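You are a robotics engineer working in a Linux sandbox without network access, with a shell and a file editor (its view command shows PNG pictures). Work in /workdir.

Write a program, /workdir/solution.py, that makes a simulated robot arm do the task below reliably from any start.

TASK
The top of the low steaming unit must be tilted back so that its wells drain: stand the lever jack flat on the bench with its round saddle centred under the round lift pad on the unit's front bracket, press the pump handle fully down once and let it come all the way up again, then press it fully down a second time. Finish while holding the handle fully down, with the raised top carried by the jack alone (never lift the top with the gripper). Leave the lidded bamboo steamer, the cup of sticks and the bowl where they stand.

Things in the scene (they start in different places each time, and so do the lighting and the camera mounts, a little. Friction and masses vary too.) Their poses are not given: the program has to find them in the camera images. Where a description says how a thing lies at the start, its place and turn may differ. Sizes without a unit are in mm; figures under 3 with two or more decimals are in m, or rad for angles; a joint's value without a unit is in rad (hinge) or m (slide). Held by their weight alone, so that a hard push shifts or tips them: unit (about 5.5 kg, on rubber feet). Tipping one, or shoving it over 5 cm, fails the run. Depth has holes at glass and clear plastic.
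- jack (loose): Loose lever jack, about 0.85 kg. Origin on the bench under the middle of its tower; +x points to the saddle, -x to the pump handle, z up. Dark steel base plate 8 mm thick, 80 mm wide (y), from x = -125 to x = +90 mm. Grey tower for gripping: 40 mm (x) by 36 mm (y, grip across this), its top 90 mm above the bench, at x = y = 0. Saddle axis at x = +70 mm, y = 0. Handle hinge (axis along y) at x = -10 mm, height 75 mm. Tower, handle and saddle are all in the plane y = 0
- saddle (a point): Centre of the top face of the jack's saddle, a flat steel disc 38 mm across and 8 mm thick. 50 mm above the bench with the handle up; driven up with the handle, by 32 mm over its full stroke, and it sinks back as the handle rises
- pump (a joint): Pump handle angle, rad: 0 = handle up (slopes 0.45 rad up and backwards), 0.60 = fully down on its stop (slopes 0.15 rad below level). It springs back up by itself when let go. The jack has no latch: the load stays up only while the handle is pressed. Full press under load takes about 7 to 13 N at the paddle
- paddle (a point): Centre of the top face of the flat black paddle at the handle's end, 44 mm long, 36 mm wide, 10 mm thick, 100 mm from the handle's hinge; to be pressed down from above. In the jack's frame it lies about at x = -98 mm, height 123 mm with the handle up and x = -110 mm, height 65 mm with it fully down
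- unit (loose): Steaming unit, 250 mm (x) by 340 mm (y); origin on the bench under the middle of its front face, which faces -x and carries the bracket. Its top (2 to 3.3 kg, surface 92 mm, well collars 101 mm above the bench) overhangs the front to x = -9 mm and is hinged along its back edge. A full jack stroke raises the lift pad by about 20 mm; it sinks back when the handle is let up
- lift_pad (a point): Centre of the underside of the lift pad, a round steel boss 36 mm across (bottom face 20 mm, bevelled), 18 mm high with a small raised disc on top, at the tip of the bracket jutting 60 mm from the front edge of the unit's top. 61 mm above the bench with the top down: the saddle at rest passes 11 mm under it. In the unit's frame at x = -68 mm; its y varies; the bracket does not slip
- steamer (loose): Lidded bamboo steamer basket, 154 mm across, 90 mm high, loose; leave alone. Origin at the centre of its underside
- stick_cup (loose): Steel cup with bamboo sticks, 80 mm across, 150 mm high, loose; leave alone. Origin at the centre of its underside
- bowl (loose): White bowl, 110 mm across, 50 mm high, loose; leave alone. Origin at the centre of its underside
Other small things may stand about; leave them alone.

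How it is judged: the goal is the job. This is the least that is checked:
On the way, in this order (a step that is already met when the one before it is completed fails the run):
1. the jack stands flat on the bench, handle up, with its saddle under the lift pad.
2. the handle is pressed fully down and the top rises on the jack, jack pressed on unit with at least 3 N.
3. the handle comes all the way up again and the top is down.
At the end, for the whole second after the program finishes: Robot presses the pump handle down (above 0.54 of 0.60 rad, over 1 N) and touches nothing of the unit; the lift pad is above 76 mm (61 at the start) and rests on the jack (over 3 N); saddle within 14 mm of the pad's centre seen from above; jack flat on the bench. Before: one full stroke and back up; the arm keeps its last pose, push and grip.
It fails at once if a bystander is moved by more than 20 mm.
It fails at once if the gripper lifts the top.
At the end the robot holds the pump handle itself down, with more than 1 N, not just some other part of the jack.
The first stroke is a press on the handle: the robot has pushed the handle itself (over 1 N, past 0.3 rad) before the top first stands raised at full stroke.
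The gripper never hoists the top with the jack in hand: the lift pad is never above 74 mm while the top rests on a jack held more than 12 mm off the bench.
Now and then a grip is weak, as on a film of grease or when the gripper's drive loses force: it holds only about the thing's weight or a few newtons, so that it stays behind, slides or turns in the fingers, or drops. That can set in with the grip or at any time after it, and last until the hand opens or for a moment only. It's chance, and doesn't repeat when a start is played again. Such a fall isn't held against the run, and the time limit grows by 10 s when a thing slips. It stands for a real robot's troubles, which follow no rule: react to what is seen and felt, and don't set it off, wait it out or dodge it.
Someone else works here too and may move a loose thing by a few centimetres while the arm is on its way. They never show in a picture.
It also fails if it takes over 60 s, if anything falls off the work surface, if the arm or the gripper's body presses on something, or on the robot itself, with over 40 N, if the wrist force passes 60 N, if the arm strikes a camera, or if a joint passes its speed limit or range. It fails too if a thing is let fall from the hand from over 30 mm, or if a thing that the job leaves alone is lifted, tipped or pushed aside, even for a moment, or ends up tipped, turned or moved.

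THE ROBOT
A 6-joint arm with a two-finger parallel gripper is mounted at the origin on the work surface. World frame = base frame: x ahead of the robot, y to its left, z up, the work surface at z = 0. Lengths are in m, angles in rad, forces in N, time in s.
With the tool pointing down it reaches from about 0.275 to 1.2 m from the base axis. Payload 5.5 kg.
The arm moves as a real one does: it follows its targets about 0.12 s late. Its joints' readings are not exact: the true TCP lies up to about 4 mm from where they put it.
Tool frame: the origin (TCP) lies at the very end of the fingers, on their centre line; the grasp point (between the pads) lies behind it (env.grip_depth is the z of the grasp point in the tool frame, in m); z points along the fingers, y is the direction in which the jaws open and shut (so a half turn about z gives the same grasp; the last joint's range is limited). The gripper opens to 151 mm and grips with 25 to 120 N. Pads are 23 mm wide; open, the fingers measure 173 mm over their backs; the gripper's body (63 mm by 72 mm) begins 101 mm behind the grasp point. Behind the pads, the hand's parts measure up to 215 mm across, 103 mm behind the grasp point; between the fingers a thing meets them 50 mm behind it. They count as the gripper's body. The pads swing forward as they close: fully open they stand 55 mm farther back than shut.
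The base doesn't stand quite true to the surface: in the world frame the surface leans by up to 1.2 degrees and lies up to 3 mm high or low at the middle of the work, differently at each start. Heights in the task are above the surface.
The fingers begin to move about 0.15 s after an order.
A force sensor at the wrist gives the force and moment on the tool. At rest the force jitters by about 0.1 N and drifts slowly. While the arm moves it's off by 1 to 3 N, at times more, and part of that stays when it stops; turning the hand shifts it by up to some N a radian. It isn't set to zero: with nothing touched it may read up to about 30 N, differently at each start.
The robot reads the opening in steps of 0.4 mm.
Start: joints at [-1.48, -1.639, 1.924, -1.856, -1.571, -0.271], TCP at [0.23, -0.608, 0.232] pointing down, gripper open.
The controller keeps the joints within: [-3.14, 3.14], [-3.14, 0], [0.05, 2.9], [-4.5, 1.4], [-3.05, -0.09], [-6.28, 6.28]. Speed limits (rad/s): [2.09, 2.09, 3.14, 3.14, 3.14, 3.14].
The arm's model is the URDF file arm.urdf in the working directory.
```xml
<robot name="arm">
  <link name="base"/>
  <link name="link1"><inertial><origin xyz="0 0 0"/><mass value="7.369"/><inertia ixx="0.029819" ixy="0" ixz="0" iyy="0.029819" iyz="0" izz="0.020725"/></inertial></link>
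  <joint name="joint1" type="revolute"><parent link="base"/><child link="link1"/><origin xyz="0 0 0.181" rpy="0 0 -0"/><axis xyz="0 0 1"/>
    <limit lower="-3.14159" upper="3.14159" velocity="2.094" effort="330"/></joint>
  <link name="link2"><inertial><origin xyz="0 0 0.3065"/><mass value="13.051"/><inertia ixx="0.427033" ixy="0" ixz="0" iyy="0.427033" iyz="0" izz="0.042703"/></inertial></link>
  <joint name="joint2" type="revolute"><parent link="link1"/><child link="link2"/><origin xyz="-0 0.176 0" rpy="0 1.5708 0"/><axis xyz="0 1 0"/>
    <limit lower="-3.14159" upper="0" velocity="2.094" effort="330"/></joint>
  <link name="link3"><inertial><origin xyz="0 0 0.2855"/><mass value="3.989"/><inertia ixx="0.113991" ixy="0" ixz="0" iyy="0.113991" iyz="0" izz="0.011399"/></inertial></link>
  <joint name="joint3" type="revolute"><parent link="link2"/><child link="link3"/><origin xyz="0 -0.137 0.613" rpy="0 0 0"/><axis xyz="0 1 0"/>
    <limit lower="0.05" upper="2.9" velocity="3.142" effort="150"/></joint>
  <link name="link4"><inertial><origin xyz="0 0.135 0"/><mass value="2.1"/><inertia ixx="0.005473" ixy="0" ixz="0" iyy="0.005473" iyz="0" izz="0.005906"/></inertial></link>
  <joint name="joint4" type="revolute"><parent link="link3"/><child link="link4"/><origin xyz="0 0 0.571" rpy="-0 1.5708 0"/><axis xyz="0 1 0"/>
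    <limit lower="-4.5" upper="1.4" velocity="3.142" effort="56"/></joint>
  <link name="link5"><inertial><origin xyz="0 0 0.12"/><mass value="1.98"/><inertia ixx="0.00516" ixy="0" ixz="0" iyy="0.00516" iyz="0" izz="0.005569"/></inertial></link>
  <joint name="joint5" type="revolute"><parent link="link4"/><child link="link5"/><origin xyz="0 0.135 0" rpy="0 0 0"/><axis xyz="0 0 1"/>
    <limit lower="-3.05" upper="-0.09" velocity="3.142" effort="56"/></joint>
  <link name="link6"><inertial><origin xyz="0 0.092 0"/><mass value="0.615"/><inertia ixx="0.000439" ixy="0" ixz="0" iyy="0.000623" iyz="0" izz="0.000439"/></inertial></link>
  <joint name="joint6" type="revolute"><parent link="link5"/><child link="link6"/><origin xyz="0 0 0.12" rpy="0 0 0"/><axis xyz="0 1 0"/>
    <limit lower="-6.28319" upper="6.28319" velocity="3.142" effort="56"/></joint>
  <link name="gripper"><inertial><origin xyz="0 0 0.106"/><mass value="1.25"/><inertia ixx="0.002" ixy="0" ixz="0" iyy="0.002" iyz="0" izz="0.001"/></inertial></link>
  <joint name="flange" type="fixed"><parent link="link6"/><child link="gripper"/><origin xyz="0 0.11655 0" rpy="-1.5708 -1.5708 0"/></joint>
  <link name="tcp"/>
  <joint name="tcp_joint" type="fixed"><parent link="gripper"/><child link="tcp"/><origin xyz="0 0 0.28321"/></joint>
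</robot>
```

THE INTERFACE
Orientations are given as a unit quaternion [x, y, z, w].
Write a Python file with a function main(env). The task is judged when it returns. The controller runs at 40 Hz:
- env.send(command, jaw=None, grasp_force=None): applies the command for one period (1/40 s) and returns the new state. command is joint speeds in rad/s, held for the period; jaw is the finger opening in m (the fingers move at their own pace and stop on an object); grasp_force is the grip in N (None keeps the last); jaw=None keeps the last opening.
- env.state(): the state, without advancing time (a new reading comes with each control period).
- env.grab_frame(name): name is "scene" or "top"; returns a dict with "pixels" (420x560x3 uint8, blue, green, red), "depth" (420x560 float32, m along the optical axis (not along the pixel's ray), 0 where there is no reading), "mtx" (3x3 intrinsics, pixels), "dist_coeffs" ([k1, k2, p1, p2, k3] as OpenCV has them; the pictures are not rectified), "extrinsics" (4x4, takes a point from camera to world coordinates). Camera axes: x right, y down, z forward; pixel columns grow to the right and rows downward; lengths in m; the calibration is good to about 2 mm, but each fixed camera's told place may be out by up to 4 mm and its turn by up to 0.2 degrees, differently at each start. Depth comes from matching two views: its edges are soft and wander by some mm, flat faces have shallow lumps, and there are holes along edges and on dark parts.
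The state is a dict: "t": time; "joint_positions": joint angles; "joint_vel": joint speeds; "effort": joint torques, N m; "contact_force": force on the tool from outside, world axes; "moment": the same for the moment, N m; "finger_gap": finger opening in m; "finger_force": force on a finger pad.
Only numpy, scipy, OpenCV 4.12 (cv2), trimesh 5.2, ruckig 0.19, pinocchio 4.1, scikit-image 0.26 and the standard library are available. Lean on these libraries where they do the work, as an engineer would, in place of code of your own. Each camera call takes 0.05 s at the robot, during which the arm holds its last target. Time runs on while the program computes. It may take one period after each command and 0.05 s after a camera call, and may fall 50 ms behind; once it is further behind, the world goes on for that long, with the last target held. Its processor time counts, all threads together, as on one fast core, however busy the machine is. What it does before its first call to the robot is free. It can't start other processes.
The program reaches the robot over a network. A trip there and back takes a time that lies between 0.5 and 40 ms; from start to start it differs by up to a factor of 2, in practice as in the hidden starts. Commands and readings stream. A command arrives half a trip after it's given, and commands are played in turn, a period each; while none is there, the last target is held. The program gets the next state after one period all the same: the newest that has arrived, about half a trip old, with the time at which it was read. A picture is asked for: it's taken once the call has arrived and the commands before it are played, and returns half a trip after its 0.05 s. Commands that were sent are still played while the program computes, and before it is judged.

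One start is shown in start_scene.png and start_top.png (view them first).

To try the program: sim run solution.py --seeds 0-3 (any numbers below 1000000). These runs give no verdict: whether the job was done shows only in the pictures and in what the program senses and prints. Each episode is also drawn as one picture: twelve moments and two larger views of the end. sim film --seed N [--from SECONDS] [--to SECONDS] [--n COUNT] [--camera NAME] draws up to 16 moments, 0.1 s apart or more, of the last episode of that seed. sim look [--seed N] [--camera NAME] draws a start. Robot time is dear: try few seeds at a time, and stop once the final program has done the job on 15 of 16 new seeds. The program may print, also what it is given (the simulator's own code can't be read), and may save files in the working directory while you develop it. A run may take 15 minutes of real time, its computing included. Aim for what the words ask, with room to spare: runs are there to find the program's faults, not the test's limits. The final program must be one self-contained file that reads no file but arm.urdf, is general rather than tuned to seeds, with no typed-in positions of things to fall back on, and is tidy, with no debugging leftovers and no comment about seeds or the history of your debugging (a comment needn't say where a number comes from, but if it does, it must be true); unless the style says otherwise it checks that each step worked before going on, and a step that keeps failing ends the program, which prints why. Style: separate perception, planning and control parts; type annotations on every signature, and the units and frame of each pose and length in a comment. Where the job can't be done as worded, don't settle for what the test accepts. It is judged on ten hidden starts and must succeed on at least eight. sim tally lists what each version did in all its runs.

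View /workdir/start_scene.png

View /workdir/start_top.png

```bash
cd /workdir; ls -la; sim --help; sim run --help; sim look --help; sim film --help; nproc; python3 -c "import matplotlib; print('mpl')"
```

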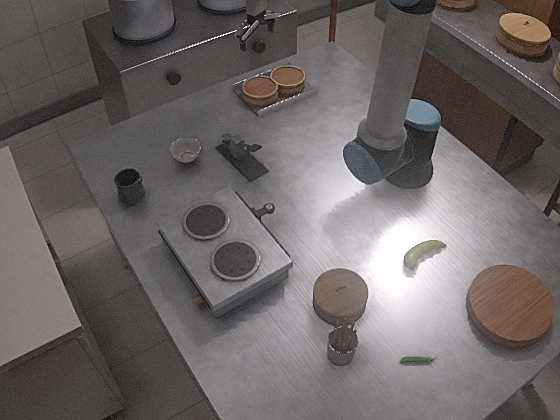

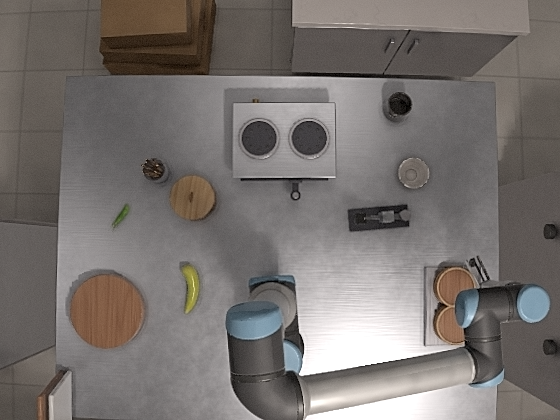

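```text
total 676
drwxr-xr-x  3 agent agent   4096 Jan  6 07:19 .
drwxr-xr-x 23 root  root    4096 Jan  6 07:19 ..
-rw-r--r--  1 agent agent   2863 Jan  1  1970 arm.urdf
drwxr-xr-x  2 agent agent   4096 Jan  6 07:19 pics
-rw-r--r--  1 agent agent 358882 Jan  1  1970 start_scene.png
-rw-r--r--  1 agent agent 315045 Jan  1  1970 start_top.png
usage: sim [-h] {run,look,film,tally} ...

positional arguments:
  {run,look,film,tally}

options:
  -h, --help            show this help message and exit
usage: sim run [-h] [--seeds SEEDS] [--film] program

positional arguments:
  program

options:
  -h, --help     show this help message and exit
  --seeds SEEDS
  --film
usage: sim look [-h] [--seed SEED] [--camera CAMERA]

options:
  -h, --help       show this help message and exit
  --seed SEED
  --camera CAMERA
usage: sim film [-h] [--seed SEED] [--from START] [--to STOP] [--n N]
                [--camera CAMERA]

options:
  -h, --help       show this help message and exit
  --seed SEED
  --from START
  --to STOP
  --n N
  --camera CAMERA
4
Traceback (most recent call last):
  File "<string>", line 1, in <module>
    import matplotlib; print('mpl')
    ^^^^^^^^^^^^^^^^^
ModuleNotFoundError: No module named 'matplotlib'
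```

```bash
cd /workdir; mkdir -p data; cat > cap.py <<'E'
import pickle, time, os, numpy as np
def main(env):
    s=env.state()
    fr={n:[env.grab_frame(n) for _ in range(4)] for n in ("top","scene")}
    k=len(os.listdir('data'))
    pickle.dump((fr,s),open(f'data/c{k}_{os.getpid()}.pkl','wb'))
    print(s, env.grip_depth, [a for a in dir(env) if a[0]!='_'])
    for n in fr: print(n, fr[n][0]['mtx'],fr[n][0]['dist_coeffs'],fr[n][0]['extrinsics'])
E
time sim run cap.py --seeds 0; ls data pics
```

```text
seed 0: ran (1.76 s)
  peaks (forces smoothed over 0.04 s; joint_speed as a share of its limit): {'wrist_N': 0.04, 'joint_speed': 0.0}
  printed:
    {'t': 0.0, 'joint_positions': array([-1.48001683, -1.63870919,  1.92423212, -1.85629352, -1.57079934,
           -0.27104405]), 'joint_vel': array([ 0.00072569, -0.00036239, -0.00101535, -0.00151915, -0.00108348,
           -0.00033057]), 'effort': array([-3.52079856e-01, -3.95742446e+01, -4.72916447e+01, -4.59831667e+00,
           -3.50121792e-03,  1.82900071e-02]), 'contact_force': array([  3.19936208,   6.06002241, -10.14485015]), 'moment': array([ 0.19714573, -0.01193047,  0.05621893]), 'finger_force': 0.0, 'finger_gap': 0.150822} -0.018 ['Unreachable', 'grab_frame', 'grip_depth', 'send', 'state']
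    top [[550.42976113   0.         281.91166933]
     [  0.         550.42976113 207.06586069]
     [  0.           0.           1.        ]] [-0.14801428  0.          0.          0.          0.        ] [[ 0.01252666 -0.99708489  0.07526495  0.36350114]
     [-0.99986266 -0.01167359  0.01176355 -0.02826518]
     [-0.01085064 -0.07540198 -0.99709418  1.95009169]
     [ 0.          0.          0.          1.        ]]
    scene [[549.66077258   0.         278.73202034]
     [  0.         549.66077258 204.13715507]
     [  0.           0.           1.        ]] [-0.21894629  0.          0.          0.          0.        ] [[-0.82832199  0.42685831 -0.36287003  1.0925735 ]
     [ 0.56012527  0.64475213 -0.52014841  0.84593805]
     [ 0.01193155 -0.63410304 -0.7731565   1.35964717]
     [ 0.          0.          0.          1.        ]]
1 run
data:
c0_966.pkl

pics:

real	0m18.478s
user	0m0.055s
sys	0m0.014s
```

```bash
cd /workdir; rm data/*; cat > cap.py <<'E'
import pickle, time, os, numpy as np
def main(env):
    s=env.state()
    fr={n:[env.grab_frame(n) for _ in range(3)] for n in ("top","scene")}
    f=f'data/c{time.time_ns()}.pkl'
    pickle.dump((fr,s),open(f,'wb'))
    print(f, env.state()['t'])
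E
time sim run cap.py --seeds 0-11 | tee cap.log; ls data pics
```

```text
seed 0: ran (1.65 s)
  peaks (forces smoothed over 0.04 s; joint_speed as a share of its limit): {'wrist_N': 0.04, 'joint_speed': 0.0}
  printed:
    data/c1799220003856019963.pkl 0.35
seed 1: ran (1.64 s)
  peaks (forces smoothed over 0.04 s; joint_speed as a share of its limit): {'wrist_N': 0.05, 'joint_speed': 0.0}
  printed:
    data/c1799220009037902015.pkl 0.3417
seed 2: ran (1.65 s)
  peaks (forces smoothed over 0.04 s; joint_speed as a share of its limit): {'wrist_N': 0.04, 'joint_speed': 0.0}
  printed:
    data/c1799220010134697409.pkl 0.35
seed 3: ran (1.65 s)
  peaks (forces smoothed over 0.04 s; joint_speed as a share of its limit): {'wrist_N': 0.04, 'joint_speed': 0.0}
  printed:
    data/c1799220010103307393.pkl 0.35
seed 4: ran (1.67 s)
  peaks (forces smoothed over 0.04 s; joint_speed as a share of its limit): {'wrist_N': 0.05, 'joint_speed': 0.0}
  printed:
    data/c1799220020143419761.pkl 0.375
seed 5: ran (1.67 s)
  peaks (forces smoothed over 0.04 s; joint_speed as a share of its limit): {'wrist_N': 0.04, 'joint_speed': 0.0}
  printed:
    data/c1799220027509275528.pkl 0.3667
seed 6: ran (1.67 s)
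  peaks (forces smoothed over 0.04 s; joint_speed as a share of its limit): {'wrist_N': 0.04, 'joint_speed': 0.0}
  printed:
    data/c1799220029366116918.pkl 0.3667
seed 7: ran (1.66 s)
  peaks (forces smoothed over 0.04 s; joint_speed as a share of its limit): {'wrist_N': 0.04, 'joint_speed': 0.0}
  printed:
    data/c1799220029349852010.pkl 0.3583
seed 8: ran (1.64 s)
  peaks (forces smoothed over 0.04 s; joint_speed as a share of its limit): {'wrist_N': 0.04, 'joint_speed': 0.0}
  printed:
    data/c1799220035279703600.pkl 0.3417
seed 9: ran (1.66 s)
  peaks (forces smoothed over 0.04 s; joint_speed as a share of its limit): {'wrist_N': 0.04, 'joint_speed': 0.0}
  printed:
    data/c1799220041874051552.pkl 0.3583
seed 10: ran (1.67 s)
  peaks (forces smoothed over 0.04 s; joint_speed as a share of its limit): {'wrist_N': 0.06, 'joint_speed': 0.0}
  printed:
    data/c1799220044398544452.pkl 0.3667
seed 11: ran (1.66 s)
  peaks (forces smoothed over 0.04 s; joint_speed as a share of its limit): {'wrist_N': 0.05, 'joint_speed': 0.0}
  printed:
    data/c1799220044334998769.pkl 0.3583
12 run
data:
c1799220003856019963.pkl
c1799220009037902015.pkl
c1799220010103307393.pkl
c1799220010134697409.pkl
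c1799220020143419761.pkl
c1799220027509275528.pkl
c1799220029349852010.pkl
c1799220029366116918.pkl
c1799220035279703600.pkl
c1799220041874051552.pkl
c1799220044334998769.pkl
c1799220044398544452.pkl

pics:

real	0m54.235s
user	0m0.061s
sys	0m0.028s
```

```bash
cd /workdir; i=0; for f in $(grep -o 'data/c[0-9]*.pkl' cap.log); do mv $f data/s$i.pkl; i=$((i+1)); done
cat > v1.py <<'E'
import pickle,cv2,numpy as np
for n in('top','scene'):
    ims=[pickle.load(open(f'data/s{i}.pkl','rb'))[0][n][0]['pixels'] for i in range(12)]
    cv2.imwrite(f'pics/all_{n}.png',np.vstack([np.hstack(ims[r*3:r*3+3]) for r in range(4)]))
for i in range(12):
    fr=pickle.load(open(f'data/s{i}.pkl','rb'))[0]
    print(fr['top'][0]['extrinsics'][:3,3],fr['scene'][0]['extrinsics'][:3,3])
E
python3 v1.py
```

View /workdir/pics/all_top.png

View /workdir/pics/all_scene.png

```text
[ 0.36350114 -0.02826518  1.95009169] [1.0925735  0.84593805 1.35964717]
[0.3966503  0.0154807  1.93295211] [1.09765923 0.88266042 1.33930841]
[ 0.35391426 -0.04111384  1.92854529] [1.06050146 0.86690003 1.35772421]
[ 0.35091823 -0.02927072  1.95819726] [1.05477571 0.87720353 1.35863385]
[ 0.40393488 -0.00861445  1.96004302] [1.12099768 0.88094887 1.33004614]
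[ 0.36818641 -0.04065529  1.96156073] [1.103819   0.85770802 1.3589325 ]
[ 0.38764687 -0.00924541  1.9323398 ] [1.11294918 0.88259637 1.34988731]
[ 0.33185687 -0.03785767  1.93850376] [1.05528784 0.84414677 1.34463206]
[0.37730589 0.01174951 1.96438778] [1.09967114 0.9010773  1.33714624]
[4.03269398e-01 1.01390128e-03 1.94779518e+00] [1.08261181 0.88959388 1.33721397]
[ 0.38635651 -0.02730603  1.95462502] [1.12092345 0.86242743 1.32558489]
[0.36079863 0.00752832 1.96066897] [1.06381771 0.88432076 1.35302699]
```

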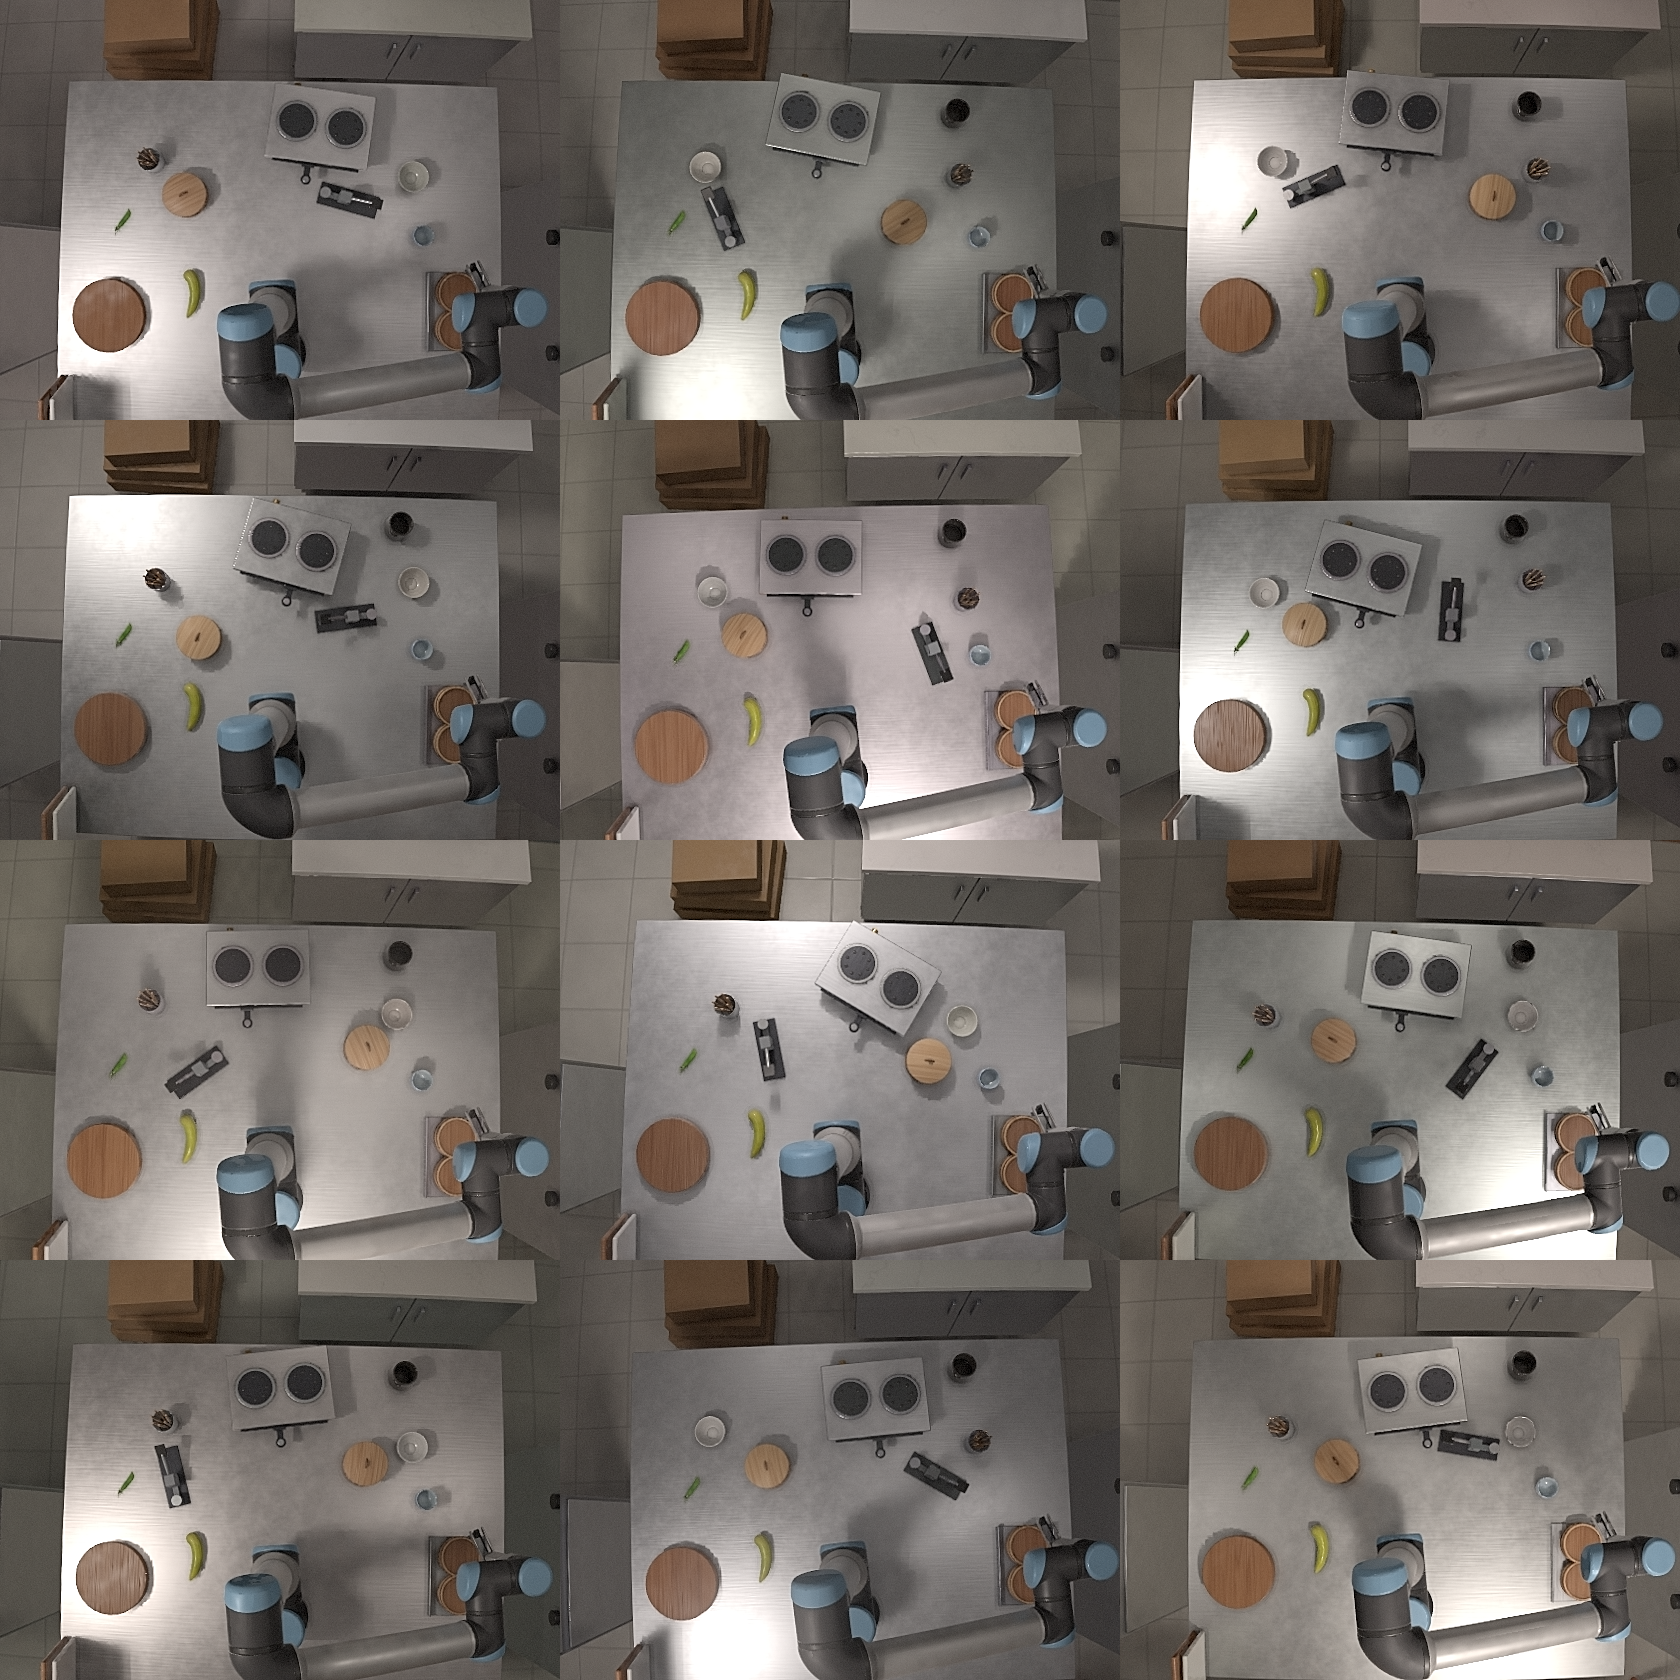

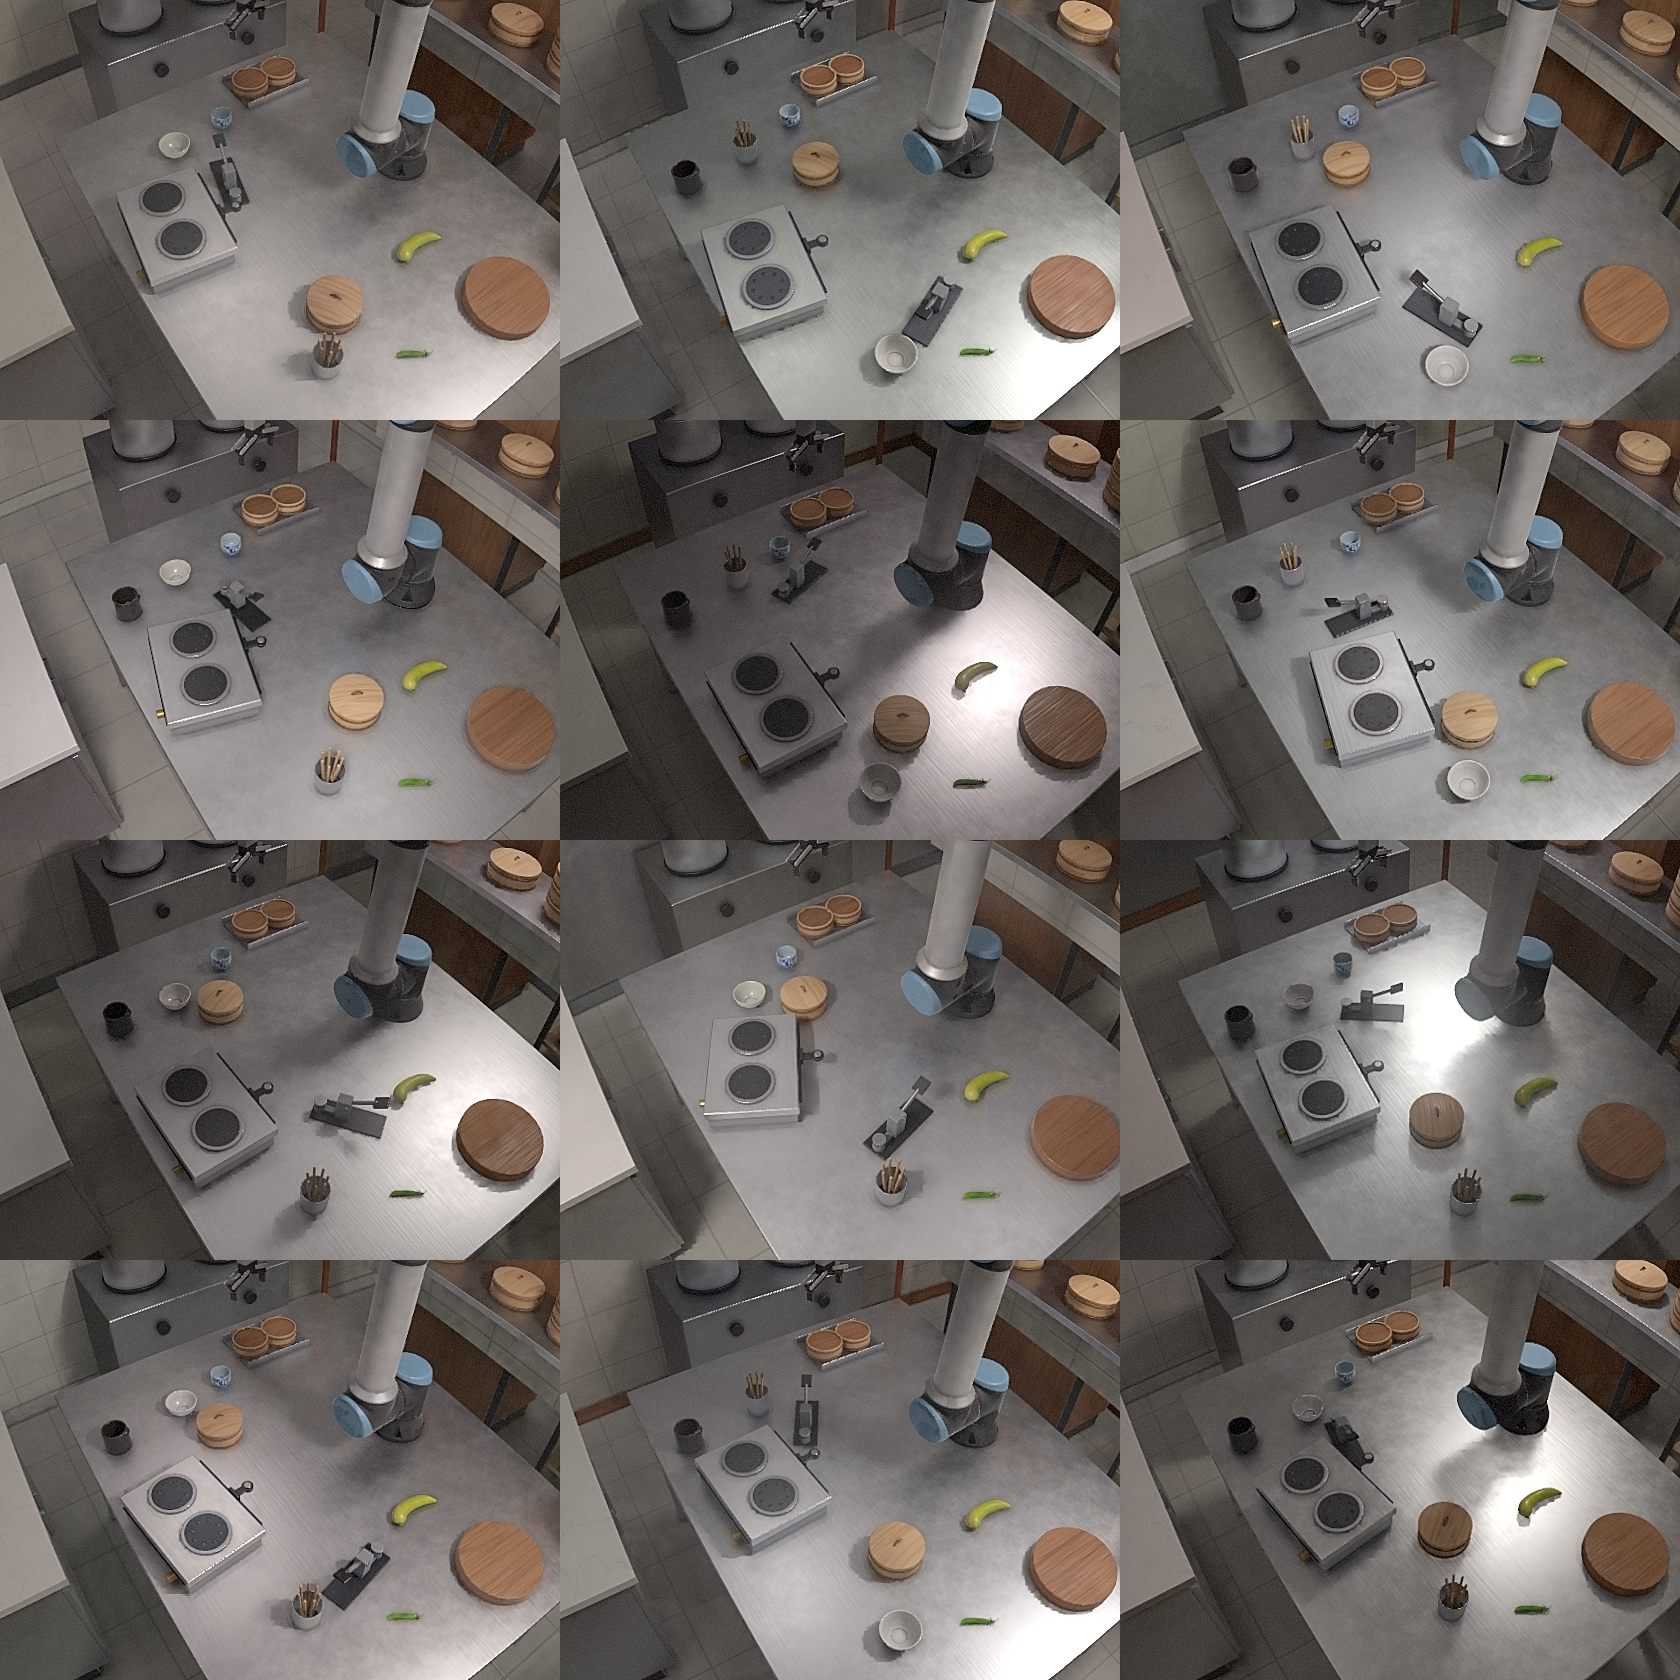

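```bash
cd /workdir; cat > v2.py <<'E'
import pickle,cv2,numpy as np
def cloud(f):
    v,u=np.mgrid[:420,:560]
    r=cv2.undistortPointsIter(np.stack([u,v],-1).reshape(-1,1,2).astype(np.float32),np.array(f['mtx']),np.array(f['dist_coeffs']),None,None,(3,30,1e-9)).reshape(420,560,2)
    p=np.dstack([r,np.ones((420,560))])*f['depth'][...,None]
    T=np.array(f['extrinsics']);return p@T[:3,:3].T+T[:3,3]
rows=[]
for i,n,(u,v) in [(0,'top',(330,180)),(2,'top',(225,170)),(11,'top',(315,170)),(2,'scene',(295,280)),(10,'scene',(235,170))]:
    fs=pickle.load(open(f'data/s{i}.pkl','rb'))[0][n]
    row=[]
    c=lambda a:cv2.resize(a[v-40:v+40,u-65:u+65],None,fx=4,fy=4,interpolation=cv2.INTER_NEAREST)
    im=np.mean([f['pixels'] for f in fs],0)
    row.append(cv2.resize((255*(im/255)**.7).astype(np.uint8)[v-40:v+40,u-65:u+65],None,fx=4,fy=4,interpolation=cv2.INTER_CUBIC))
    for f in fs[:2]:
        z=cloud(f)[...,2]
        h=cv2.applyColorMap(np.clip((z+.02)/.16*255,0,255).astype(np.uint8),cv2.COLORMAP_TURBO);h[f['depth']==0]=0
        row.append(c(h))
    rows.append(np.hstack(row))
    d=[f['depth'] for f in fs]; m=(d[0]>0)&(d[1]>0); print(np.median(abs(d[0]-d[1])[m]), np.std(fs[0]['pixels'].astype(float)-fs[1]['pixels']))
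cv2.imwrite('pics/z.png',np.vstack(rows))
E
python3 v2.py
```

View /workdir/pics/z.png

```text
0.0059984922 3.5727427511644705
0.0057896376 3.7023140092202445
0.0061065555 3.242351236388476
0.005113125 4.70036559658962
0.005043566 4.553539043721069
```

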